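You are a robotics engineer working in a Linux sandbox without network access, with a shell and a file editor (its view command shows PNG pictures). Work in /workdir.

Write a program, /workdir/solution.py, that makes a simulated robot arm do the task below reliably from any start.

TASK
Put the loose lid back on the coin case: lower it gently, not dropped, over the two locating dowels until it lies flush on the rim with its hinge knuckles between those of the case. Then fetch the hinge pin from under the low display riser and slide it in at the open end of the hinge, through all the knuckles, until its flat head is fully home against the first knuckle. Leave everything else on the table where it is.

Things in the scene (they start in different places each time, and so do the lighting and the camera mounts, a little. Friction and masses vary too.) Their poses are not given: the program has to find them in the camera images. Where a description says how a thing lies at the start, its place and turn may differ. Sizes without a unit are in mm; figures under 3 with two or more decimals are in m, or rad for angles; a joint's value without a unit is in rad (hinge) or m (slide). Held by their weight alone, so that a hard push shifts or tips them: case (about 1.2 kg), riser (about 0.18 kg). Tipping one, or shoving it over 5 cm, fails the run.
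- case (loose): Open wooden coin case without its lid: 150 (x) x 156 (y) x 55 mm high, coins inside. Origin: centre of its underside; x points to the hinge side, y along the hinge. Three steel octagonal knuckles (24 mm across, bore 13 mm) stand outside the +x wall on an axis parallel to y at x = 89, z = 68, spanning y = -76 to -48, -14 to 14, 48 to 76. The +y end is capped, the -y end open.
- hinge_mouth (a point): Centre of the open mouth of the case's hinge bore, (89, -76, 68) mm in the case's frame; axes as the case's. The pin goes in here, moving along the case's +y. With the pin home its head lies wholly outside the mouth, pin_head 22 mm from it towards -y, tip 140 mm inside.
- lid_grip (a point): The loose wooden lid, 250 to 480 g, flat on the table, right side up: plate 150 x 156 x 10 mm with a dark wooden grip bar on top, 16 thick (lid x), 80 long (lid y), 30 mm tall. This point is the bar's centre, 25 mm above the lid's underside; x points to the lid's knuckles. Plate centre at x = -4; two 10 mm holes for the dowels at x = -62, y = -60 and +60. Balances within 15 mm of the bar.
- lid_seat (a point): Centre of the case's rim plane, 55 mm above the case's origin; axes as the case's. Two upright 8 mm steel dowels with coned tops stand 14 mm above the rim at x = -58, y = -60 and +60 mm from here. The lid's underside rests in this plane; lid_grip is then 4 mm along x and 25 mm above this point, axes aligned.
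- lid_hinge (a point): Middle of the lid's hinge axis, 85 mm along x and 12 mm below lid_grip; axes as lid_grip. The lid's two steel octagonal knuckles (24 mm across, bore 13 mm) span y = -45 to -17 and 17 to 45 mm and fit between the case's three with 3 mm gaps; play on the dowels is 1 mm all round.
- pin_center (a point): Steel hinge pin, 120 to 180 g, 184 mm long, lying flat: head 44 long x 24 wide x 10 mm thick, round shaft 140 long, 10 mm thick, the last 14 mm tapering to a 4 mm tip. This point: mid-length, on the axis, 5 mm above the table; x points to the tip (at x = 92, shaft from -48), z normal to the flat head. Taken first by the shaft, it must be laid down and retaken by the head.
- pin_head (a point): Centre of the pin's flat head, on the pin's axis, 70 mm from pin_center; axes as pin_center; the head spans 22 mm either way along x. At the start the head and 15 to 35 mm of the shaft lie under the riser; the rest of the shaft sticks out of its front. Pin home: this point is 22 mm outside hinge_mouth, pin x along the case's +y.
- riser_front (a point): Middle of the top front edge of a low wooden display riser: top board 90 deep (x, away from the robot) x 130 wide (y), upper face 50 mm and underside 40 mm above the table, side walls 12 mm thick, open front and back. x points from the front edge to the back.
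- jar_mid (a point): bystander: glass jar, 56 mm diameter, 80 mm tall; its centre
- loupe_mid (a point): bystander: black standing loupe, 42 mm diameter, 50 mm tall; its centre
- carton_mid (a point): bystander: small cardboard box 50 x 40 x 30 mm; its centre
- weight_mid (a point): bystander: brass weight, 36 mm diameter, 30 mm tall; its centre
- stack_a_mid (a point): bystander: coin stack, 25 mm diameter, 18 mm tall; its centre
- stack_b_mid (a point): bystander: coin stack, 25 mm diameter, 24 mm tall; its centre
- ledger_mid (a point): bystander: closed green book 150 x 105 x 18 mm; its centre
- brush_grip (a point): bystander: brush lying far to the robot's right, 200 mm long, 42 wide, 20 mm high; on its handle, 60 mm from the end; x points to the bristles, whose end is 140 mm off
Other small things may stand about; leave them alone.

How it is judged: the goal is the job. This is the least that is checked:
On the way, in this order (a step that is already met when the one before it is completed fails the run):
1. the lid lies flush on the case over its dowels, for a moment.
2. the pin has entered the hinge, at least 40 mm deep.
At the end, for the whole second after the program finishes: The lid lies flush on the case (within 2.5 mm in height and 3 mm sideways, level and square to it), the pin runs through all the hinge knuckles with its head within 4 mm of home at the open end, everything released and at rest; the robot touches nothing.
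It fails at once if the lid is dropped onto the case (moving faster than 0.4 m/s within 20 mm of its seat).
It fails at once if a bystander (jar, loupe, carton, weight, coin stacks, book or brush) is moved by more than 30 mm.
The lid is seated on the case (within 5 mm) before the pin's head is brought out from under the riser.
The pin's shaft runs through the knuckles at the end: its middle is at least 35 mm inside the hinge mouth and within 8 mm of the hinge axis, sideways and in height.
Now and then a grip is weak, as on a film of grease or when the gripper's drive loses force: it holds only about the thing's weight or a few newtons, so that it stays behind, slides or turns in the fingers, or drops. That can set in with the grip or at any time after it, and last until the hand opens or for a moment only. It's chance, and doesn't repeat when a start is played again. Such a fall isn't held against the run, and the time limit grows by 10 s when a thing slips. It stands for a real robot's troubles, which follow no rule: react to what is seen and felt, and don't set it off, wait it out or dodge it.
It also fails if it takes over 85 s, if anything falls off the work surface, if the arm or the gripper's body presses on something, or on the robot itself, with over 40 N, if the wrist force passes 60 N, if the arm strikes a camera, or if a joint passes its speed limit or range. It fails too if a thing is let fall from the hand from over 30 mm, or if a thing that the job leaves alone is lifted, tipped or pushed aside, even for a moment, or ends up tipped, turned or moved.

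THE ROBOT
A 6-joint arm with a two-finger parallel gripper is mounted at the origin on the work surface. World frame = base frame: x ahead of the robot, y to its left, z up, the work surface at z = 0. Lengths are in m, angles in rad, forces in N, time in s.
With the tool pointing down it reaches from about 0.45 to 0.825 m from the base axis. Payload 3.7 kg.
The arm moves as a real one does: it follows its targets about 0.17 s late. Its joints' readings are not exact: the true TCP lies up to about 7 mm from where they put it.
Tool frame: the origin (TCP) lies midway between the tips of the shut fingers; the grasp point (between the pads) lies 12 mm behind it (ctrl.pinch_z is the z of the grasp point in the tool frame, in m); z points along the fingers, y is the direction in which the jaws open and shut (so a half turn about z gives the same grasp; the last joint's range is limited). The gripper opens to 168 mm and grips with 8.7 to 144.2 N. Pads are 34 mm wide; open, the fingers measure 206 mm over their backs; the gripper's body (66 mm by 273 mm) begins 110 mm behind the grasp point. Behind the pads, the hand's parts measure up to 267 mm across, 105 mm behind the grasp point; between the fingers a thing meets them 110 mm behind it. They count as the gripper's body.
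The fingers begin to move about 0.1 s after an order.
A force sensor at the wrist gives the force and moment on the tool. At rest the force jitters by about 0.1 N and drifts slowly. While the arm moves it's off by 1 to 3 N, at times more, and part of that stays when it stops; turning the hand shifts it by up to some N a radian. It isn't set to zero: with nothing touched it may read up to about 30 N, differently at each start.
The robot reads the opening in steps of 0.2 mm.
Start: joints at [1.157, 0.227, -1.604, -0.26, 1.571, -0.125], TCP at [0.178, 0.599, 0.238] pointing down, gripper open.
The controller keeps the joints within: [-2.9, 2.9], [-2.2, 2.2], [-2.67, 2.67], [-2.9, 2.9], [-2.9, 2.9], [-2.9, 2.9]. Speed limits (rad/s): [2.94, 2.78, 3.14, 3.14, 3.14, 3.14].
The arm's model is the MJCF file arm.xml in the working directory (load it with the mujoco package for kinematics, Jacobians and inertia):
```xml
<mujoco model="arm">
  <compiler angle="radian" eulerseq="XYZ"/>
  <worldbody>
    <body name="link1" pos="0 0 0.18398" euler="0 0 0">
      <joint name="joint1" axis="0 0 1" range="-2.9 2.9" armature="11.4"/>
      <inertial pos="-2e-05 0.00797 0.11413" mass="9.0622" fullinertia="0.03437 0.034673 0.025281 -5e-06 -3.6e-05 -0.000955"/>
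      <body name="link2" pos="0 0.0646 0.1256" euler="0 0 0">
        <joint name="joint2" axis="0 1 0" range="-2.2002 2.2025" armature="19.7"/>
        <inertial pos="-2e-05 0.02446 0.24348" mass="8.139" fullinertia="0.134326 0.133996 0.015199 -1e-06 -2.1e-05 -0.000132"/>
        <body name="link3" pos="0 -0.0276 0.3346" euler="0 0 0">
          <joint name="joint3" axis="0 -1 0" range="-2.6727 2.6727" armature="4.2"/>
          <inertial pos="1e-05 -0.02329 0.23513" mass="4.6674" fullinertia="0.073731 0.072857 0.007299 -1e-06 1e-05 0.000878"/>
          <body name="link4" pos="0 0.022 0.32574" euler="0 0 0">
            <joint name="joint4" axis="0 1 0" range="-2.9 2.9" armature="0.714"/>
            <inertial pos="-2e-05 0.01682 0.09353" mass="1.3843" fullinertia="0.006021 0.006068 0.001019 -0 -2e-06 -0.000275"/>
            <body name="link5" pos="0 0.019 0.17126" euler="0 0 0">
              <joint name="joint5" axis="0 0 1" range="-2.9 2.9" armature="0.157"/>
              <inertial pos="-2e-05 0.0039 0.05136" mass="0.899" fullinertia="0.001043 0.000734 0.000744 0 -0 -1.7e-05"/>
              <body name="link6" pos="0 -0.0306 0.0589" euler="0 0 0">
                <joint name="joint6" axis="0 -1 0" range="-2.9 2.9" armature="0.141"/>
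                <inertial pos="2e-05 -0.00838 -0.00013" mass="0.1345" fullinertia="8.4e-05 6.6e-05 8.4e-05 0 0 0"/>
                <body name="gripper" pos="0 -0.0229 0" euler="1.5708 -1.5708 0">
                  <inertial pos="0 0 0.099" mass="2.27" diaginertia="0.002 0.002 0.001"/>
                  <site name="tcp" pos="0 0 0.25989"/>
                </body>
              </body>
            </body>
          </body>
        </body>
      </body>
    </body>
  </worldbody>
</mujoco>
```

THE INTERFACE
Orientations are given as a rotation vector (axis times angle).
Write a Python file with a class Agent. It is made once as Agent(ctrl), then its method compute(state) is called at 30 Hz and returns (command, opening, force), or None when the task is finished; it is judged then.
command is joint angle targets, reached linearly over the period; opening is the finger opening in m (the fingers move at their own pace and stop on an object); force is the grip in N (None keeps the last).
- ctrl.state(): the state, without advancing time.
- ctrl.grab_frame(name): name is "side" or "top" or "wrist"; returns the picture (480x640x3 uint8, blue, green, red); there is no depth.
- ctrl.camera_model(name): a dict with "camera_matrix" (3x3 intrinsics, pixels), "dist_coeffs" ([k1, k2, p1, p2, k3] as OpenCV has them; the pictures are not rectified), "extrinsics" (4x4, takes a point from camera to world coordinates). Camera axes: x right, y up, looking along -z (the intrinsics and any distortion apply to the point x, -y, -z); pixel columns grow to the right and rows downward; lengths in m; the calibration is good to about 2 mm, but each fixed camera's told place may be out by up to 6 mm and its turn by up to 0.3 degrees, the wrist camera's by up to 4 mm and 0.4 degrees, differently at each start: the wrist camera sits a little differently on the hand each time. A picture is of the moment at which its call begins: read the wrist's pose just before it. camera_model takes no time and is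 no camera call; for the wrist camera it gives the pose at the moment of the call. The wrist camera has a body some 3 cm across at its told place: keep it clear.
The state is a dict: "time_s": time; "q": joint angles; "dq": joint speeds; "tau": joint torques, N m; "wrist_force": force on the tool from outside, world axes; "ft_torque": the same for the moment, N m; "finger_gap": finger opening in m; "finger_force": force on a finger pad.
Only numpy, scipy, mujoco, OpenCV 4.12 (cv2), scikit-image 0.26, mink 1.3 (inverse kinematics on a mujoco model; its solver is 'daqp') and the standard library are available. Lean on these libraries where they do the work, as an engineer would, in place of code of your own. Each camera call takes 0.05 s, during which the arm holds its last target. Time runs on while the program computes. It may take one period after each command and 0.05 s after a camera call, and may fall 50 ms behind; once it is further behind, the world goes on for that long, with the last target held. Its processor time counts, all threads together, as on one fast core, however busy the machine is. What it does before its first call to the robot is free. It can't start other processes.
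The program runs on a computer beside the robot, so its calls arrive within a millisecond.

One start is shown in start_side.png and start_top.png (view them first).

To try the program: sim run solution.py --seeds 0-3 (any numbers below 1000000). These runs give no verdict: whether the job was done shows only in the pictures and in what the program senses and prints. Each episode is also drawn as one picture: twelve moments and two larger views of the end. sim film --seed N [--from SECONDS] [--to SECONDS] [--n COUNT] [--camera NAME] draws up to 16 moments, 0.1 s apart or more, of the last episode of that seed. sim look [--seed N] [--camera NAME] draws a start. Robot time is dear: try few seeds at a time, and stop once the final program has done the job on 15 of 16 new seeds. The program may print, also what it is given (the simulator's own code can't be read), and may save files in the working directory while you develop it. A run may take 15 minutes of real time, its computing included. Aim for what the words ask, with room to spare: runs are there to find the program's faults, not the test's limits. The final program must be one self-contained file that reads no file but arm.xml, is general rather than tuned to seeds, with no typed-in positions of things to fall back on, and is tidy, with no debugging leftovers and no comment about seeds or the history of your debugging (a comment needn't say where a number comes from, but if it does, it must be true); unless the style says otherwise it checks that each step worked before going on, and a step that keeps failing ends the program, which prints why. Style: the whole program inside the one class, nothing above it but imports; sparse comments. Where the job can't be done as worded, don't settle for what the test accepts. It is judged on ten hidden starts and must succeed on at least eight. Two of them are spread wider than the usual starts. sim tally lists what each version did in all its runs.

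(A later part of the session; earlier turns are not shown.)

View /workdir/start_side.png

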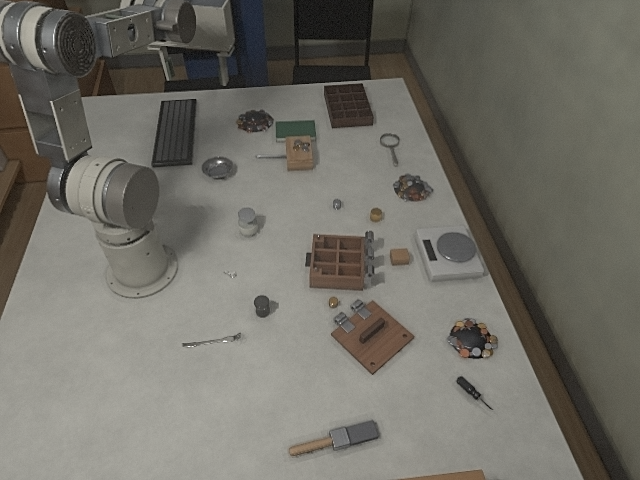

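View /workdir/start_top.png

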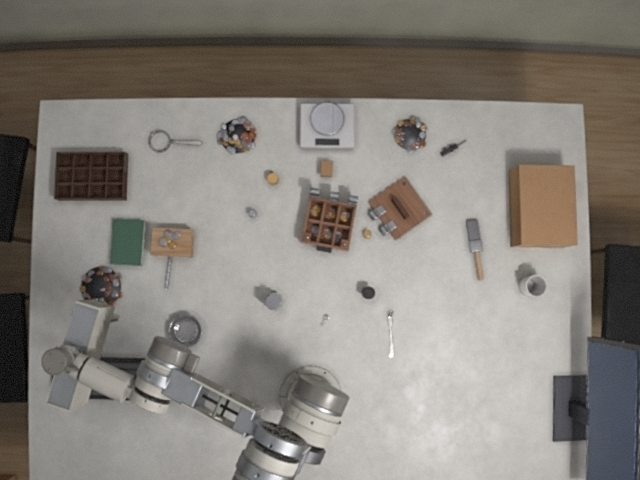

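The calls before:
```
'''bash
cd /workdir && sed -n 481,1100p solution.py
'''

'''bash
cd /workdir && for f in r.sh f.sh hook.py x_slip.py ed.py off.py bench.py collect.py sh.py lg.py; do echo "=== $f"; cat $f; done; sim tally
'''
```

```text

    # ---- planning on the map of the table

    def cells(self, points):
        return (points[..., :2] - self.MAP_CENTRE[:2] + self.MAP_HALF) / self.CELL

    def chart(self, view, sharpness, centre=MAP_CENTRE, reach=1.0):
        """Enter in the map what the picture shows standing on the table within reach of centre."""
        light, tint = cv2.split(view["shades"])
        solid = (np.hypot(*np.gradient(light)) > sharpness) | (tint > 0.12) | (tint < -0.29) | (light < -1.05)
        solid = cv2.morphologyEx(solid.astype(np.float32), cv2.MORPH_CLOSE, np.ones((5, 5)))
        frame = self.pose(self.MAP_CENTRE)
        patch, seen = self.rectify(view, solid, frame, self.MAP_HALF, self.CELL)
        rows, columns = np.indices(seen.shape)
        column, row = self.cells(centre)
        seen &= np.hypot(columns - column, rows - row) < reach / self.CELL
        self.busy[seen] = patch[seen] > 0.3

    def mark(self, frame, xs, ys, value):
        corners = self.cells(self.apply(frame, list(itertools.product(xs, ys, [0]))))
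        cv2.fillConvexPoly(self.busy, cv2.convexHull(np.round(corners).astype(np.int32)), value)

    def clearance(self, points):
        room = cv2.distanceTransform(1 - self.busy, cv2.DIST_L2, 5) * self.CELL
        return self.sample(room, self.cells(points), cv2.BORDER_CONSTANT)

    @staticmethod
    def grid(*axes):
        return np.stack(np.meshgrid(*axes), -1).reshape(-1, len(axes))

    @staticmethod
    def spread(poses, points):
        """The plane points as placed by each of the plane poses (x, y, yaw), with z = 0."""
        placed = poses[:, :2] @ [[1], [1j]] + np.exp(1j * poses[:, 2:]) * (np.array(points) @ [1, 1j])
        return np.dstack([placed.real, placed.imag, 0 * placed.real])

    def plan_shift(self, case, jar):
        """The least move of the case, in its own frame, that lets pin and fingers pass the jar."""
        if jar is None:
            return np.eye(4)
        steps = np.arange(-0.04, 0.041, 0.005)
        moves = self.grid(steps, steps, np.radians(np.arange(-24, 25, 2)))
        corners = self.grid((-0.075, 0.075), (-0.078, 0.078))
        travel = np.linalg.norm(self.spread(moves, corners)[..., :2] - corners, axis=2).max(1)
        moves, travel = moves[travel < 0.045], travel[travel < 0.045]
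        lane = self.spread(moves, self.grid([0.089], np.arange(-0.27, -0.09, 0.01)))
        gap = np.linalg.norm(lane[..., :2] - jar[:2], axis=2).min(1) - 0.028 - 0.033
        outline = np.vstack([self.grid((-0.075, 0.1), np.linspace(-0.078, 0.078, 13)),
                             self.grid(np.linspace(-0.075, 0.1, 13), (-0.078, 0.078)), self.grid([-0.087], (-0.024, 0.024))])
        room = [self.clearance(self.apply(case, self.spread(moves * u, outline))) for u in (0, 0.33, 0.67, 1)]
        crowding = (np.minimum(room[0], 0.01) - np.min(room[1:], axis=0)).max(1).clip(0)
        k = np.argmin(travel + 10 * np.maximum(0.007 - gap, 0) + 10 * crowding)
        self.note(f"jar {jar} shift {moves[k]} travel {travel[k]:.3f} gap {gap[k]:.3f} crowding {crowding[k]:.3f}")
        if gap[k] < -0.001:
            raise self.Setback("the jar blocks the hinge and there is no room to turn the case")
        return self.pose((*moves[k, :2], 0), moves[k, 2]) if travel[k] > 0.002 else np.eye(4)

    def plan_shaft_grip(self, pin, covered):
        """Where on the shaft the fingers have room, as near the pin's balance point as may be."""
        along = np.arange(-0.024, 0.062, 0.004)
        fingers = self.spread(self.grid(along, [0], [0]), self.grid((-0.018, 0, 0.018), (-0.032, -0.018, 0.018, 0.032)))
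        cost = along - 10 * np.minimum(self.clearance(self.apply(pin, fingers)).min(1), 0.008)
        if covered:
            reach = self.apply(np.linalg.inv(self.where["riser"]) @ pin, fingers)[..., 0].max(1) + 0.045
            cost += 100 * np.maximum(reach + 0.012, 0)
        turn = min((np.pi, 0), key=lambda a: abs(self.twist(pin @ self.pose(yaw=a))) - a / 2)
        return self.pose((along[np.argmin(cost)], 0, -0.005), turn) @ self.DOWN

    def plan_pull(self, pin, grip):
        """Where to draw the pin to: its head out from under the riser, its tip past whatever stands near."""
        riser = self.where["riser"]
        hand = np.linalg.inv(riser) @ pin @ self.pose(grip)
        start = np.r_[hand[:2, 3], self.yaw(hand)]
        moves = self.grid([0.0], np.arange(-0.08, 0.081, 0.005), np.radians(np.arange(-36, 37, 3)))
        head = self.grid((-0.092, -0.07, -0.048), (-0.012, 0.012)) - grip[:2]
        moves[:, 0] = -0.045 - 0.012 - self.spread(start + moves, head)[..., 0].max(1)
        fingers = self.grid((-0.018, 0.018), (-0.026, 0.026))
        body = np.vstack([self.grid(np.linspace(0, 0.092 - grip[0], 8), [0]), fingers])
        cost = abs(moves[:, 1]) + 0.1 * abs(moves[:, 2])
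        for u in np.linspace(0.125, 1, 8):
            x, y, _ = np.moveaxis(self.spread(start + u * moves, head), 2, 0)
            cost += 300 * (np.maximum(abs(y) - 0.043, 0) * (x > -0.052)).max(1)
            cost += 300 * np.maximum(self.spread(start + u * moves, fingers)[..., 0].max(1) + 0.055, 0)
            room = self.clearance(self.apply(riser, self.spread(start + u * moves, body)))
            cost += 3 * np.maximum(0.02 - room, 0).sum(1)
        x, y, yaw = start + moves[np.argmin(cost)]
        self.note(f"pull {moves[np.argmin(cost)]} cost {cost.min():.3f}")
        return riser @ self.pose((x, y, 0), yaw) @ self.pose(-grip)

    def free_spot(self):
        """Where to lay the pin: with room for the fingers, and near the start of its way into the hinge."""
        start = self.hinge @ self.pose((-0.11, 0, 0))
        spots = self.grid(np.arange(0.3, 0.8, 0.015), np.arange(-0.55, 0.55, 0.015),
                          self.yaw(start) + np.radians(np.arange(-67.5, 46, 22.5)))
        run = np.linspace(-0.09, 0.09, 13)
        axis = self.spread(spots, self.grid(run, [0]))
        room = (self.clearance(axis) + np.where(run > 0.05, 0.02, 0)).min(1)
        radius = np.linalg.norm(axis[:, :10], axis=2)
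        twist = self.wrap(spots[:, 2] - np.arctan2(spots[:, 1], spots[:, 0]))
        cost = (np.linalg.norm(spots[:, :2] - start[:2, 3], axis=1) + 0.08 * abs(spots[:, 2] - self.yaw(start))
                - 25 * np.minimum(room, 0.06))
        cost[(radius.min(1) < 0.46) | (radius.max(1) > 0.78) | (abs(twist - np.pi / 2) > 0.8)] = np.inf
        k = np.argmin(cost)
        self.note(f"spot {spots[k]} room {room[k]:.3f}")
        if room[k] < 0.04:
            raise self.Setback("there is no free place to lay the pin")
        return self.pose((*spots[k, :2], self.table + 0.005), spots[k, 2])

    # ---- vision

    def look(self, camera="wrist"):
        self.state = self.ctrl.state()
        model, tool = self.ctrl.camera_model(camera), self.tool() if camera == "wrist" else None
        return self.make_view(self.ctrl.grab_frame(camera), model, tool, self.state["finger_gap"])

    def make_view(self, image, model, tool, gap):
        """A picture in units of the table's colour, with its redness (wood) and its brightness and tint (shades)."""
        camera = model["extrinsics"]
        if tool is not None:
            camera = tool @ self.mount @ np.linalg.inv(tool) @ camera
        clear = np.ones(image.shape[:2], np.uint8)
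        view = dict(K=model["camera_matrix"], dist=np.ravel(model["dist_coeffs"]), eye=camera[:3, 3],
                    to_cam=np.linalg.inv(camera @ self.DOWN), tool=tool, clear=clear)
        if tool is not None:
            for side in (-1, 1):
                self.blank(view, tool, (-0.024, 0.024), (side * (gap / 2 - 0.005), side * (gap / 2 + 0.026)), (-0.1, 0.004))
            clear[int(self.project(view, self.apply(tool, (0.018, 0, -0.097)))[1]):] = 0
        pixels = image[::6, ::6][clear[::6, ::6] > 0].astype(np.float32)
        tint = np.ptp(pixels, axis=1) / (pixels.max(axis=1) + 1)
        grey = pixels[tint <= max(0.2, np.percentile(tint, 10))]
        white = np.median(grey[grey.sum(axis=1) >= np.median(grey.sum(axis=1))], axis=0)
        view["image"] = image.astype(np.float32) / white
        blue, green, red = cv2.split(cv2.GaussianBlur(view["image"], (0, 0), 0.8))
        light = (blue + green + red) / 3
        view["wood"] = red - blue
        view["shades"] = np.dstack([np.log(light + 0.05), 3 * np.clip((blue - (green + red) / 2) / (light + 0.02), -0.1, 0.1)])
        return view

    def blank(self, view, frame, *spans):
        outline = self.project(view, self.apply(frame, list(itertools.product(*spans))))
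        cv2.fillConvexPoly(view["clear"], cv2.convexHull(outline.astype(np.int32)), 0)

    def hide(self, view, name, T, margin=0.003, parts=None):
        for k, box in enumerate(self.SOLIDS[name]):
            if parts is None or k in parts:
                self.blank(view, T, *(np.reshape(box, (3, 2)) / 1000 + np.outer((1, 1, 0), (-margin, margin))))

    def project(self, view, points):
        p = self.apply(view["to_cam"], points)
        xy = p[..., :2] / np.maximum(p[..., 2:], 0.01)
        r2 = np.minimum((xy ** 2).sum(-1, keepdims=True), 1.0)
        k1, k2, p1, p2, k3 = view["dist"]
        xy = xy * (1 + r2 * (k1 + r2 * (k2 + r2 * k3)) + 2 * (xy @ [[p2], [p1]])) + r2 * [p2, p1]
        return xy * np.diag(view["K"])[:2] + view["K"][:2, 2]

    @staticmethod
    def sample(image, uv, border=cv2.BORDER_REPLICATE):
        return cv2.remap(image, uv.astype(np.float32), None, cv2.INTER_LINEAR, borderMode=border)

    def rectify(self, view, image, frame, half, step):
        """The plane z = 0 of frame as a picture (columns along x, rows along y), and where it is seen."""
        nx, ny = np.round(np.array(half) / step).astype(int)
        x, y = np.meshgrid(np.arange(-nx, nx + 1) * step, np.arange(-ny, ny + 1) * step)
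        uv = self.project(view, self.apply(frame, np.dstack([x, y, 0 * x])))
        zoom = view["K"][0, 0] * step / (view["eye"][2] - frame[2, 3])
        if zoom > 1.5:
            image = cv2.GaussianBlur(image, (0, 0), 0.4 * zoom)
        return self.sample(image, uv), self.sample(view["clear"], uv, cv2.BORDER_CONSTANT) > 0

    def correlate(self, feature, template, method, frame, yaws, step):
        """The pose, and the score, at which template(yaw) best matches a picture rectified about frame."""
        results = []
        for yaw in yaws:
            scores = cv2.matchTemplate(feature, template(yaw), method)
            _, score, _, at = cv2.minMaxLoc(scores)
            results.append((score, (np.array(at) - np.array(scores.shape[::-1]) // 2) * step, yaw))
        score, offset, yaw = max(results, key=lambda result: result[0])
        return frame @ self.pose((*offset, 0), yaw), score

    def search(self, view, name, centre, half, yaws, step):
        """Match a wooden thing's plan view within half of centre."""
        height, parts = self.PLANS[name]
        n = int((0.085 if name == "riser" else 0.115) / step)
        mm = (np.arange(5 * (2 * n + 1)) - 5 * n - 2) * step * 200
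        plan = np.zeros((len(mm), len(mm), 2), np.float32)
        for (x0, x1, y0, y1), red, dark in parts:
            plan[np.ix_((mm > y0) & (mm < y1), (mm > x0) & (mm < x1))] = red, dark
        plan = cv2.resize(plan, (2 * n + 1, 2 * n + 1), interpolation=cv2.INTER_AREA)
        patch, seen = self.rectify(view, view["image"], self.pose(centre + height * self.UP), np.add(half, n * step), step)
        blue, _, red = cv2.split(patch)
        feature = np.clip(np.dstack([(red - blue) / (red + blue + 0.05) / 0.3, 1 - patch.mean(2)]), 0, 1)
        if name == "riser":
            feature = np.dstack([np.minimum(2 * feature[..., 0], 1), np.maximum(feature[..., 1] - 0.4, 0) * 2])
        feature[~seen] = 0
        feature, plan = (f - 0.6 * cv2.GaussianBlur(f, (0, 0), 0.012 / step) for f in (feature, plan))
        turned = lambda yaw: cv2.warpAffine(plan, cv2.getRotationMatrix2D((n, n), -np.degrees(yaw), 1), plan.shape[:2])
        return self.correlate(feature, turned, cv2.TM_CCOEFF_NORMED, self.pose(centre), yaws, step)

    def match_outline(self, view, outside, size, frame, half, yaws, step):
        """Match a shape, given as the distance outside it, to the picture's edges of like direction."""
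        nx, ny = np.round(np.array(size) / step).astype(int)
        shades, seen = self.rectify(view, view["shades"], frame, np.add(half, (nx * step, ny * step)), step)
        dy, dx = np.gradient(shades, axis=(0, 1))
        slope = dx + 1j * dy
        power = (abs(slope) ** 2).sum(2) + 1e-9
        strength = seen * power ** 0.5 / (power ** 0.5 + 0.025)
        doubled = (slope ** 2).sum(2) / power * strength
        feature = np.dstack([doubled.real, doubled.imag, strength, seen]).astype(np.float32)
        grid = (np.arange(-nx, nx + 1) + 1j * np.arange(-ny, ny + 1)[:, None]) * step

        def template(yaw):
            turned = grid * np.exp(-1j * yaw)
            distance = outside(turned.real, turned.imag)
            dy, dx = np.gradient(distance / step)
            band = np.exp(-(distance / max(0.8 * step, 0.0007)) ** 2) * (np.hypot(dx, dy) < 1.2)
            ring = (distance > 0.007) & (distance < 0.013)
            band, normal = band / band.sum(), (dx + 1j * dy) ** 2
            return np.dstack([band * normal.real, band * normal.imag, -0.3 * ring / ring.sum(), -0.15 * band]).astype(np.float32)

        return self.correlate(feature, template, cv2.TM_CCORR, frame, yaws, step)

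    def match_pin(self, view, guess, half, turn, step):
        shaft = lambda x, y: np.maximum(abs(y) - np.interp(x, (0.078, 0.092), (0.005, 0.002)), abs(x - 0.01) - 0.082)
        outside = lambda x, y: np.minimum(shaft(x, y), np.maximum(abs(y) - 0.012, abs(x + 0.07) - 0.022))
        size = 0.108, min(0.026 + 0.1 * turn, 0.108)
        yaws = np.linspace(-turn, turn, 2 * int(np.ceil(turn * 0.05 / step)) + 1)
        top, score = self.match_outline(view, outside, size, self.raised(guess, 0.004), half, yaws, step)
        return self.raised(top, -0.004), score

    def find_jar(self, view, case):
        """Where the jar stands in the case's frame, if it is near the pin's way."""
        frame = case @ self.pose((0.089, -0.18, 0.08))
        unlike = (view["wood"] > 0.12) | (view["shades"][..., 0] < -1.05)
        view["clear"][cv2.dilate(unlike.astype(np.uint8), np.ones((7, 7))) > 0] = 0
        jar, score = self.match_outline(view, lambda x, y: np.hypot(x, y) - 0.024, (0.04, 0.04), frame, (0.1, 0.13), [0], 0.0015)
        self.note(f"jar score {score:.2f}", np.linalg.inv(case) @ jar)
        return (np.linalg.inv(case) @ jar)[:3, 3] if score > 0.2 else None

    @staticmethod
    def silhouette(box, eye):
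        """Points on the outline of a box seen from eye, and the directions that lead out of the outline."""
        lo, hi = np.reshape(box, (3, 2)).T / 1000
        points, outward = [], []
        for along, axis in enumerate(np.eye(3)):
            a, b = (along + 1) % 3, (along + 2) % 3
            for sa, sb in itertools.product((-1, 1), repeat=2):
< truncated lines 247-249 >
...           if (sa * (eye - corner)[a] > 0) != (sb * (eye - corner)[b] > 0):
                    out = np.cross(axis, eye - corner)
                    out *= np.sign(out @ (corner - (lo + hi) / 2)) / np.linalg.norm(out)
                    run = np.arange(lo[along] + 0.003, hi[along] - 0.002, 0.003)
                    points.append(corner + np.outer(run, axis))
                    outward.append(np.tile(out, (len(run), 1)))
        return np.vstack(points), np.vstack(outward)

    @staticmethod
    def crosses(box, eye, points):
        lo, hi = np.reshape(box, (3, 2)).T / 1000
        ray = points - eye + 1e-9
        t = np.stack([(lo - 0.002 - eye) / ray, (hi + 0.002 - eye) / ray])
        return t.min(0).max(1) < t.max(0).min(1)

    def edges(self, name, eye):
        """Model points where the thing's colour steps, and the directions in which it falls."""
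        body, *others = self.SOLIDS[name]
        points, falls = self.silhouette(body, eye)
        keep = ~np.any([self.crosses(box, eye, points) for box in others], axis=0)
        parts = [(points[keep], falls[keep])]
        if name == "lid":
            bar, out = self.silhouette(self.BAR, eye)
            ring = np.array([(np.cos(a), np.sin(a), 0) for a in np.arange(12) * np.pi / 6])
            parts += [(bar[::2], -out[::2])] + [(0.005 * ring + (-0.058, y, 0.010), -ring) for y in (-0.06, 0.06)]
        return (np.vstack(column) for column in zip(*parts))

    def fit(self, view, name, T, lean=0.004, reaches=(14, 7, 3, 3)):
        """Refine T on the picture's edges; lean is the tilt expected. Returns T and the share of edges met."""
        spreads = (0.05, 0.05, 0.006 + lean / 10, lean, lean, 0.5)
        moved = lambda x: T @ self.pose(x[:3], 0, x[3:])
        x = np.zeros(6)
        for reach in reaches:
            now = moved(x)
            points, falls = self.edges(name, self.apply(np.linalg.inv(now), view["eye"]))
            uv = self.project(view, self.apply(now, points))
            normal = self.project(view, self.apply(now, points + 0.001 * falls)) - uv
            normal /= np.linalg.norm(normal, axis=1, keepdims=True)
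            steps = np.arange(-reach - 2, reach + 3)
            rays = uv[:, None] + steps[:, None] * normal[:, None]
            clear = self.sample(view["clear"], rays, cv2.BORDER_CONSTANT)
            seen = clear[:, abs(steps) <= 4].all(1)
            if seen.sum() < 20:
                return T, 0.0
            points, uv, normal = points[seen], uv[seen], normal[seen]
            drop = -np.gradient(self.sample(view["wood"], rays[seen]), axis=1) * clear[seen]
            at = np.argmax((drop * np.exp(-0.5 * (steps / reach) ** 2))[:, 2:-2], axis=1) + 2
            before, peak, after = (drop[np.arange(len(at)), at + k] for k in (-1, 0, 1))
            found = steps[at] + np.clip(0.5 * (after - before) / np.maximum(2 * peak - before - after, 1e-6), -1, 1)
            strong = peak > 0.015
            target = uv + found[:, None] * normal
            miss = lambda x: ((self.project(view, self.apply(moved(x), points)) - target) * normal).sum(1)
            cauchy = lambda r: np.sign(r) * np.sqrt(np.log1p((6 * r / reach) ** 2))
            x = least_squares(lambda x: np.r_[cauchy(miss(x)[strong]), x / spreads], x, method="lm",
                              x_scale=0.001, ftol=1e-3, max_nfev=60).x
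        return moved(x), np.mean(strong & (abs(miss(x)) < 1.2))

    def locate(self, view, name, lean=0.004):
        """Update where a wooden thing lies from a picture taken above its last known place."""
        guess = self.where[name]
        if self.tilt(guess) < 0.05:
            yaws = self.yaw(guess) + np.radians(range(-12, 13, 3))
            guess, _ = self.search(view, name, guess[:3, 3], (0.036, 0.036), yaws, 0.003)
        T, share = self.fit(view, name, guess, lean)
        self.note(f"{name} {share:.2f}", T)
        if share < 0.55:
            raise self.Setback(f"the wrist camera does not show the {name}")
        self.where[name] = self.level(T) if self.tilt(T) < 0.025 else T
        if name == "case":
            self.table = T[2, 3]
        return self.where[name]

    def locate_pin(self, view, guess, half, turn, step, least):
        pin, score = self.match_pin(view, guess, half, turn, step)
        self.note(f"pin {score:.2f}", pin)
        if score < least:
            raise self.Setback("the wrist camera does not show the pin")
        self.where["pin"] = pin
        return pin

    # ---- motion

    def tool(self):
        self.data.qpos[:] = self.state["q"]
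        mujoco.mj_kinematics(self.model, self.data)
        T = np.eye(4)
        T[:3, :3], T[:3, 3] = self.data.site("tcp").xmat.reshape(3, 3), self.data.site("tcp").xpos
        return T

    def wrench(self, count):
        return np.mean(self.wrenches[-count:], axis=0)

    def steer(self, T):
        """One control period towards the tool pose T."""
        self.goal, before = T, self.arm.q
        self.task.set_target(mink.SE3.from_matrix(T))
        for _ in range(2):
            speed = mink.solve_ik(self.arm, [self.task], self.DT, "daqp", damping=1e-6, limits=self.limits)
            self.arm.integrate_inplace(speed, self.DT)
        step = self.arm.q - before
        self.arm.update(before + step / max(1.0, np.abs(step / self.SPEEDS).max() / (0.88 * self.DT)))
        yield
        if self.load:
            name, held, gap = self.load
            self.where[name] = self.tool() @ held
            if self.state["finger_gap"] < gap - 0.004:
                self.load = None
                raise self.Setback(f"the {name} has slipped out of the fingers")

    def wait(self, seconds):
        for _ in range(round(seconds / self.DT)):
            yield from self.steer(self.goal)

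    def move(self, T, speed=0.2, spin=1.35, arc=False, settle=0.0):
        """Go to T in a straight line or on an arc round the base, never turning the hand through its stop."""
        ends = []
        for E in (self.goal, T):
            lean = Rotation.from_matrix((np.linalg.inv(self.level(E)) @ E @ self.DOWN)[:3, :3]).as_rotvec()
            ends.append(np.r_[E[:3, 3], np.hypot(*E[:2, 3]), np.arctan2(E[1, 3], E[0, 3]), self.twist(E), lean])
        change = ends[1] - ends[0]
        seconds = max(np.linalg.norm(change[:3]) / speed, np.abs(change[4:]).max() / spin)
        ticks = int(max(seconds, 0.8 * np.sqrt(seconds)) / self.DT) + 3
        zero = self.wrench(3)
        for u in np.arange(1, ticks + 1) / ticks:
            x, y, z, radius, bearing, twist, *lean = ends[0] + change * u ** 3 * (10 - 15 * u + 6 * u * u)
            if arc:
                x, y = radius * np.cos(bearing), radius * np.sin(bearing)
            yield from self.steer(self.pose((x, y, z), np.arctan2(y, x) + twist, lean) @ self.DOWN)
            if np.linalg.norm((self.wrench(1) - zero)[:3]) > 25:
                yield from self.steer(self.tool())
                raise self.Setback("the hand met something on its way")
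        yield from self.wait(settle)

    def rise(self, height=CARRY, speed=0.2, settle=0.0):
        if self.goal[2, 3] < height:
            yield from self.move(self.raised(self.goal, height - self.goal[2, 3]), speed, settle=settle)

    def travel(self, T, speed=0.35, settle=0.45):
        if self.apart(self.goal, T)[0] > 0.15:
            yield from self.rise(self.CARRY - 0.015)
        yield from self.move(T, speed, arc=True, settle=settle)

    def overlook(self, p, yaw, height, ahead):
        """Take a wrist picture with the point p so far ahead of the fingers."""
        xy = p[:2] - ahead * np.array([np.cos(yaw), np.sin(yaw)])
        xy *= np.clip(np.linalg.norm(xy), 0.43, 0.81) / np.linalg.norm(xy)
        yield from self.travel(self.down((*xy, height), yaw))
        return self.look()

    def inspect(self, name, hold, height, lean=0.004):
        self.opening = 0.11
        view = yield from self.overlook(self.where[name][:3, 3], self.yaw(self.where[name] @ hold), height, 0.055)
        return self.locate(view, name, lean)

    def feel(self, way, expected, doubt, limit, fast, slow, give=0.0, zero=None):
        """Advance along way, slowly within doubt of the expected distance, until a force against it passes limit.
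        Side forces are yielded to at give (m/s per N). Returns how late the contact came, or None."""
        zero = self.wrench(4) if zero is None else zero
        line, start = self.goal.copy(), self.goal[:3, 3].copy()
        across = np.eye(3) - np.outer(way, way)
        trim, sent, speed, end = np.zeros(3), 0.0, 0.0, expected + doubt + 0.005
        while (gone := (self.tool()[:3, 3] - start) @ way) < end and sent < end + 0.004:
            wrench, side = self.wrench(1) - zero, across @ (self.wrench(3) - zero)[:3]
            against, push = -wrench[:3] @ way, np.linalg.norm(side)
            if abs(way[2]) < 0.1:
                # The moment shows a level push far more cleanly than the force does; rubbing is discounted.
                against = min(against + 1.0, wrench[3:] @ np.cross(self.UP, way) / self.SENSOR_ARM)
                against -= 0.6 * max(push - 0.7, 0)
            else:
                # Meeting a surface is a sudden rise; drift and a load turning flat are slow ones.
                against = max((np.median(self.wrenches[-14:-4], axis=0) - self.wrench(1))[:3] @ way, against - 12)
            if against > limit + 80 * max(speed - 0.03, 0):
                yield from self.steer(self.pose(way * (gone - 0.001) + trim) @ line)
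                yield from self.steer(self.pose(way * gone + trim) @ line)
                return gone - expected
            wanted = np.clip(3.5 * (expected - doubt - sent) + slow, slow, fast)
            if give and push > 1.2:
                line[:3, 3] += side / push * min(give * (push - 1.2), 0.006) * self.DT
                wanted = max(wanted * (1.6 - push / 2), slow / 2)
                if np.linalg.norm(line[:3, 3] - start) > 0.006:
                    yield from self.steer(self.pose(way * gone + trim) @ line)
                    return gone - expected
            elif speed < 0.04:
                trim = np.clip(trim + 0.05 * across @ (line[:3, 3] - self.tool()[:3, 3]), -0.002, 0.002)
            speed = min(speed + 0.4 * self.DT, wanted)
            sent += speed * self.DT
            yield from self.steer(self.pose(way * sent + trim) @ line)
        yield from self.steer(self.pose(way * gone + trim) @ line)
        return None

    def touch_down(self, T, doubt):
        """Lower the open fingers to T until their tips touch, then ease off. Returns the pose at the touch."""
        way = T[:3, 2]
        height = min((T - self.goal)[:3, 3] @ way, 0.06)
        yield from self.move(self.pose(-way * height) @ T, settle=0.1)
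        late = yield from self.feel(way, height, doubt, 4.0, 0.1, self.CREEP)
        self.note(f"touch late {late}")
        if late is None or late < -doubt - 0.003:
            raise self.Setback("the fingertips did not find the surface")
        touched = self.pose(way * late) @ T
        yield from self.move(self.pose(-way * 0.0013) @ touched)
        return touched

    def carry_down(self, rest, unsure):
        """Carry the load to the pose rest on the table, and leave it there."""
        name, held, _ = self.load
        T = rest @ np.linalg.inv(held)
        yield from self.rise()
        yield from self.travel(self.level(T, self.CARRY) @ self.DOWN, 0.25, settle=0.1)
        if name == "pin" and not unsure:
            self.check_pin_grip(0.025)
        if name == "pin" and unsure:
            # A hanging pin is laid over by coming down on a slant.
            heavy_end = self.apply(held, (-0.026, 0, 0))[0]
            yield from self.move(self.raised(T @ self.pose((0.05 * np.sign(heavy_end), 0, 0)), 0.1), 0.12)
        else:
            yield from self.move(self.raised(T, 0.06), settle=0.1)
        yield from self.set_down(T, unsure)
        if name == "pin":
            self.where["pin"] = self.level(self.where["pin"], self.table + 0.005)
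            self.astray.discard("pin")
        yield from self.rise(self.table + 0.04)

    def set_down(self, T, unsure):
        """Lower the load to T and let go. One that may hang askew is held loosely, so that it can turn flat."""
        path = (T - self.goal)[:3, 3]
        length = np.linalg.norm(path)
        if not unsure:
            late = yield from self.feel(path / length, length, 0.004, 4.0, 0.1, self.CREEP)
            self.note(f"laid late {late}")
            if late is not None and late > -0.005:
                self.table -= late
        elif length > 0.008:
            self.grip = 18.0
            yield from self.feel(path / length, length - 0.007, 0.0, 12.0, 0.05, 0.005)
        yield from self.release()

    def fingers(self, opening):
        self.opening = opening
        gaps = []
        while len(gaps) < 8 or (abs(gaps[-1] - gaps[-4]) > 0.0005 and len(gaps) < 45):
            yield from self.steer(self.goal)
            gaps.append(self.state["finger_gap"])
        return gaps[-1]

    def clasp(self, name, held, width, grip):
        self.grip = grip
        gap = yield from self.fingers(0.0)
        self.note(f"gap {gap:.4f}")
        if abs(gap - width) > 0.003:
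            raise self.Setback(f"the fingers closed to {gap * 1000:.0f} mm on the {name}, not {width * 1000:.0f}")
        self.load = (name, held, gap)

    def release(self, margin=0.014):
        self.load = None
        yield from self.fingers(self.state["finger_gap"] + margin)

    # ---- geometry

    @staticmethod
    def pose(p=(0, 0, 0), yaw=0.0, turn=(0, 0, 0)):
        T = np.eye(4)
        T[:3, :3] = Rotation.from_rotvec([0, 0, yaw]).as_matrix() @ Rotation.from_rotvec(turn).as_matrix()
        T[:3, 3] = p
        return T

    @staticmethod
    def apply(T, points):
        return np.asarray(points, float) @ T[:3, :3].T + T[:3, 3]

    @staticmethod
    def yaw(T):
        return np.arctan2(T[1, 0], T[0, 0])

    @staticmethod
    def tilt(T):
        return np.arctan2(np.hypot(T[0, 2], T[1, 2]), abs(T[2, 2]))

    @staticmethod
    def wrap(angle):
        return (angle + np.pi) % (2 * np.pi) - np.pi

    @staticmethod
    def apart(A, B):
        return np.linalg.norm(A[:3, 3] - B[:3, 3]), Rotation.from_matrix(A[:3, :3].T @ B[:3, :3]).magnitude()

    def down(self, p, yaw):
        return self.pose(p, yaw) @ self.DOWN

    def level(self, T, z=None):
        return self.pose((*T[:2, 3], T[2, 3] if z is None else z), self.yaw(T))

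    def raised(self, T, dz):
        return self.pose((0, 0, dz)) @ T

    def twist(self, T):
        """The turn of a tool pose away from the arm's plane, which the last joint has to make."""
        return self.wrap(self.yaw(T) - np.arctan2(T[1, 3], T[0, 3]))

    def note(self, text, T=None):
        self.say("   " + text + ("" if T is None else f"  {np.round(T[:3, 3] * 1000, 1)} {np.round(Rotation.from_matrix(T[:3, :3]).as_euler('xyz', degrees=True), 2)}"))
```

```text
=== r.sh
#!/bin/bash
cat solution.py hook.py $2 > dev.py; sim run dev.py --seeds $1
=== f.sh
grep -vE "top (lid|case|riser)|flush|drawn|gap 0|the lid is seated|  printed"
=== hook.py


import pickle, time
np.set_printoptions(precision=4, suppress=True, linewidth=200)
Base = Agent
class Agent(Base):
    def __init__(self, ctrl):
        self.shots = []; self.log = []; self.notes = []
        super().__init__(ctrl)
        self.tag = '%04d' % (int(abs(ctrl.camera_model('top')['extrinsics'][0, 3]) * 1e7) % 10000)
        print('TAG', self.tag)
    def make_view(self, image, model, tool, gap):
        v = super().make_view(image, model, tool, gap)
        self.shots.append(dict(im=image, cm=model, T=tool, gap=gap, mount=self.mount.copy(), t=self.state['time_s'],
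            known=dict(self.where, hinge=self.hinge), busy=self.busy.copy(), load=self.load))
        return v
    def meddle(self, r):
        return r
    def compute(self, state):
        try:
            r = super().compute(state)
        except Exception:
            import traceback; print(traceback.format_exc()); r = None
        r = self.meddle(r)
        self.log.append(np.r_[state['time_s'], self.goal[:3, 3], self.tool()[:3, 3], state['wrist_force'], state['ft_torque'], state['finger_gap'], state['finger_force'], state['q']])
        if r is None or (state['time_s'] > 84 and len(self.log) % 60 == 0):
            pickle.dump((self.shots, np.array(self.log)), open(f'd/{self.tag}.pkl', 'wb'))
        return r
=== x_slip.py
    PLAN = {'5342': ('head', 0.3, 0.0012, 4), '6812': ('lid', 2.2, 0.004, 14), '2537': ('shaft', 3.2, 0.004, 14), '4279': ('head', 8.0, 0.006, 45)}
    t0 = None; done = 0
    def meddle(self, r):
        kind, delay, extra, ticks = self.PLAN.get(self.tag, (None, 0, 0, 0))
        if r is None or self.done >= ticks: return r
        if self.t0 is None and self.load and kind == ('lid' if self.load[0] == 'lid' else 'head' if self.load[2] > .02 else 'shaft'):
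            self.t0 = self.state['time_s']; self.g0 = self.load[2]
        if self.t0 is not None and self.state['time_s'] > self.t0 + delay:
            if not self.done: self.note('MEDDLE', self.tool())
            self.done += 1
            return r[0], self.g0 + extra, r[2]
        return r
=== ed.py
s=open('solution.py').read()
def rep(a,b):
    global s
    assert a in s,a
    s=s.replace(a,b)
def between(a,b,new):
    global s
    i=s.index(a); j=s.index(b,i); s=s[:i]+new+s[j:]
def save(): open('solution.py','w').write(s)
=== off.py
import pickle,time,cv2,numpy as np,sys
from solution import *
np.set_printoptions(precision=4,suppress=True,linewidth=200)
class C:
    def state(s): return dict(q=np.array([1.157,0.227,-1.604,-0.26,1.571,-0.125]),time_s=0,finger_gap=.168)
A=Agent(C())
def load(tag): return pickle.load(open(f'd/{tag}.pkl','rb'))[0]
def view(s):
    A.mount=s['mount']; return A.make_view(s['im'],s['cm'],s['T'],s['gap'])
def pinpic(v,pin,step=.0004):
    p,seen=A.rectify(v,pin,(.12,.03),step); c=A.contrast(p,seen,step)*seen
    p=np.clip(p*180,0,255).astype(np.uint8); c=cv2.cvtColor((c*255).astype(np.uint8),cv2.COLOR_GRAY2BGR)
    o=np.array([(-92,-12),(-48,-12),(-48,-5),(78,-5),(92,-2),(92,2),(78,5),(-48,5),(-48,12),(-92,12)])/1000/step+np.array(p.shape[1::-1])//2
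    cv2.polylines(c,[np.round(o).astype(np.int32)],True,(0,0,255)); return np.hstack([p,c])
=== bench.py
from off import *
B=pickle.load(open('keep/bench.pkl','rb'))
def shape(x,y):
    shaft=np.maximum(abs(y) - np.interp(x, (0.078, 0.092), (0.005, 0.002)), abs(x - 0.01) - 0.082)
    return np.minimum(shaft, np.maximum(abs(y) - 0.012, abs(x + 0.07) - 0.022))
def run(v,frame,half,yaws,step,g0,blur,soft,inner,hw,tint):
    I=cv2.GaussianBlur(v['image'],(0,0),blur); sh=np.dstack([np.log(I.mean(2)+.05),v['shades'][...,1]*tint])
    nx,ny=np.round(np.array((.108,.036))/step).astype(int)
    shades,seen=A.rectify(v,sh,frame,np.add(half,(nx*step,ny*step)),step)
    dy,dx=np.gradient(shades,axis=(0,1)); slope=dx+1j*dy; power=(abs(slope)**2).sum(2)+1e-9; g=power**.5
    g=np.maximum(g-soft*cv2.GaussianBlur(g,(0,0),2.),0)
    st=seen*g/(g+g0); db=(slope**2).sum(2)/power*st; F=np.dstack([db.real,db.imag,st,seen]).astype(np.float32)
    grid=(np.arange(-nx,nx+1)+1j*np.arange(-ny,ny+1)[:,None])*step; out=[]
    for yaw in yaws:
        t=grid*np.exp(-1j*yaw); d=shape(t.real,t.imag); dy,dx=np.gradient(d/step)
        band=np.exp(-(d/max(.8*step,.0007))**2)*(np.hypot(dx,dy)<1.2)*np.where(t.real<-.046,hw,1); ring=(d>.007)&(d<.013); inn=(d<-.003)&(t.real<-.05)
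        band=band/band.sum(); n=(dx+1j*dy)**2
        out.append(cv2.matchTemplate(F,np.dstack([band*n.real,band*n.imag,-.3*ring/ring.sum()-inner*inn/inn.sum(),-.15*band*.025/g0]).astype(np.float32),cv2.TM_CCORR))
    S=np.array(out); k,r,c=np.unravel_index(S.argmax(),S.shape); yy=(np.arange(S.shape[1])-S.shape[1]//2)*step
    x0=-.07 if head else .0
    lat=yy[None,:,None]+np.sin(yaws)[:,None,None]*x0+0*S; rival=S[abs(lat-lat[k,r,c])>.0035].max()
    return frame@A.pose(((c-S.shape[2]//2)*step,yy[r],0),yaws[k]),S.max(),rival
cfg=[(.0008,.025,.8,0,0,1,1),(.0008,.06,.6,0,0,1,1),(.0008,.06,.6,0,.3,2,1),(.0008,.04,.6,.7,0,1,1),(.0008,.04,.6,.7,.3,2,1),(.0008,.04,.6,.7,.3,2,2)]
R=[];o=[]
for key,s in sorted(B.items()):
    v=view(s); pin=s['known']['pin']; head=s['gap']>.03; A.where=s['known']
    if A.under_riser(pin): A.hide(v,'riser',s['known']['riser'],.004)
    res=[run(v,A.raised(pin,.004),(.02 if head else 0,.014),np.linspace(-.1,.1,13),*c) for c in cfg]
    ref=res[-2][0]; p=(-.07,0,0) if head else (0,0,0)
    print(key,'H' if head else 'S',' | '.join('%5.1f %.2f %.2f'%(A.apply(np.linalg.inv(ref)@T,p)[1]*1e3,a,b/a) for T,a,b in res))
    q=np.array([(-92,-12,0),(-48,-12,0),(-48,-5,0),(78,-5,0),(92,-2,0),(92,2,0),(78,5,0),(-48,5,0),(-48,12,0),(-92,12,0)])/1000
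    im=cv2.resize(s['im'],None,fx=1.5,fy=1.5,interpolation=cv2.INTER_CUBIC); uv=A.project(v,A.apply(ref,q))*1.5+.25
    cv2.polylines(im,[np.round(uv).astype(np.int32)],True,(0,0,255)); c=int(uv[:,0].mean()); o.append(im[:520,c-70:c+70])
while len(o)%13: o.append(0*o[0])
cv2.imwrite('m.png',np.vstack([np.hstack(o[i:i+13]) for i in range(0,len(o),13)]))
=== collect.py
from off import *
import glob,os
B=pickle.load(open('keep/bench.pkl','rb')) if os.path.exists('keep/bench.pkl') else {}
for f in glob.glob('d/[0-9]*.pkl'):
    for s in load(f[2:6]):
        if s['T'] is not None and not s.get('load') and s['known'].get('pin') is not None and 0.07<s['T'][2,3]<0.095: B[(f[2:6],round(s['t'],1))]=s
pickle.dump(B,open('keep/bench.pkl','wb')); print(len(B))
=== sh.py
import pickle,sys,numpy as np,cv2
sh,L=pickle.load(open(f'd/{sys.argv[1]}.pkl','rb'))
idx=eval(sys.argv[2]) if len(sys.argv)>2 else range(1,len(sh))
ims=[]
for i in idx:
    im=sh[i]['im'].copy(); cv2.putText(im,'%d t=%.1f'%(i,sh[i]['t']),(5,470),0,.8,(0,0,255),2); ims.append(im)
while len(ims)%3: ims.append(0*ims[0])
cv2.imwrite('m.png',np.vstack([np.hstack(ims[i:i+3]) for i in range(0,len(ims),3)]))
=== lg.py
import pickle,sys,numpy as np
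np.set_printoptions(precision=2,suppress=True,linewidth=220,floatmode='fixed')
sh,L=pickle.load(open(f'd/{sys.argv[1]}.pkl','rb')); a,b=float(sys.argv[2]),float(sys.argv[3]); k=int(sys.argv[4]) if len(sys.argv)>4 else 1
M=L[(L[:,0]>=a)&(L[:,0]<=b)]; z=M[:3,7:13].mean(0)
for r in M[::k]: print('%.2f'%r[0],r[1:4]*1e3,(r[4:7]-r[1:4])*1e3,r[7:10]-z[:3],r[10:13]-z[3:],'%.1f %.0f'%(r[13]*1e3,r[14]))
version 1, probe0.py: 1 runs, on seeds 0; peak wrist force 0 N, highest fall 0 mm, largest shift of a thing to be left alone 0 mm
version 2, probe1.py: 1 runs, on seeds 0; peak wrist force 2 N, highest fall 0 mm, largest shift of a thing to be left alone 0 mm
version 3, dev.py: 1 runs, on seeds 0; peak wrist force 47 N, highest fall 0 mm, largest shift of a thing to be left alone 0 mm
version 4, dev.py: 1 runs, on seeds 0; peak wrist force 20 N, highest fall 39 mm, largest shift of a thing to be left alone 0 mm
version 5, dev.py: 1 runs, on seeds 0; peak wrist force 18 N, highest fall 0 mm, largest shift of a thing to be left alone 0 mm
version 6, dev.py: 1 runs, on seeds 1; peak wrist force 10 N, highest fall 0 mm, largest shift of a thing to be left alone 0 mm
version 7, dev.py: 3 runs, on seeds 1,32,99; peak wrist force 21 N, highest fall 0 mm, largest shift of a thing to be left alone 0 mm
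version 8, dev.py: 9 runs, on seeds 15,18,58,64,85,104,125,127-128; peak wrist force 3 N, highest fall 0 mm, largest shift of a thing to be left alone 0 mm
version 9, dev.py: 4 runs, on seeds 5,29,38,48; peak wrist force 28 N, highest fall 2 mm, largest shift of a thing to be left alone 0 mm
version 10, dev.py: 4 runs, on seeds 0,32,38,48; peak wrist force 22 N, highest fall 92 mm, largest shift of a thing to be left alone 4 mm
The program as it stands hasn't run.
```

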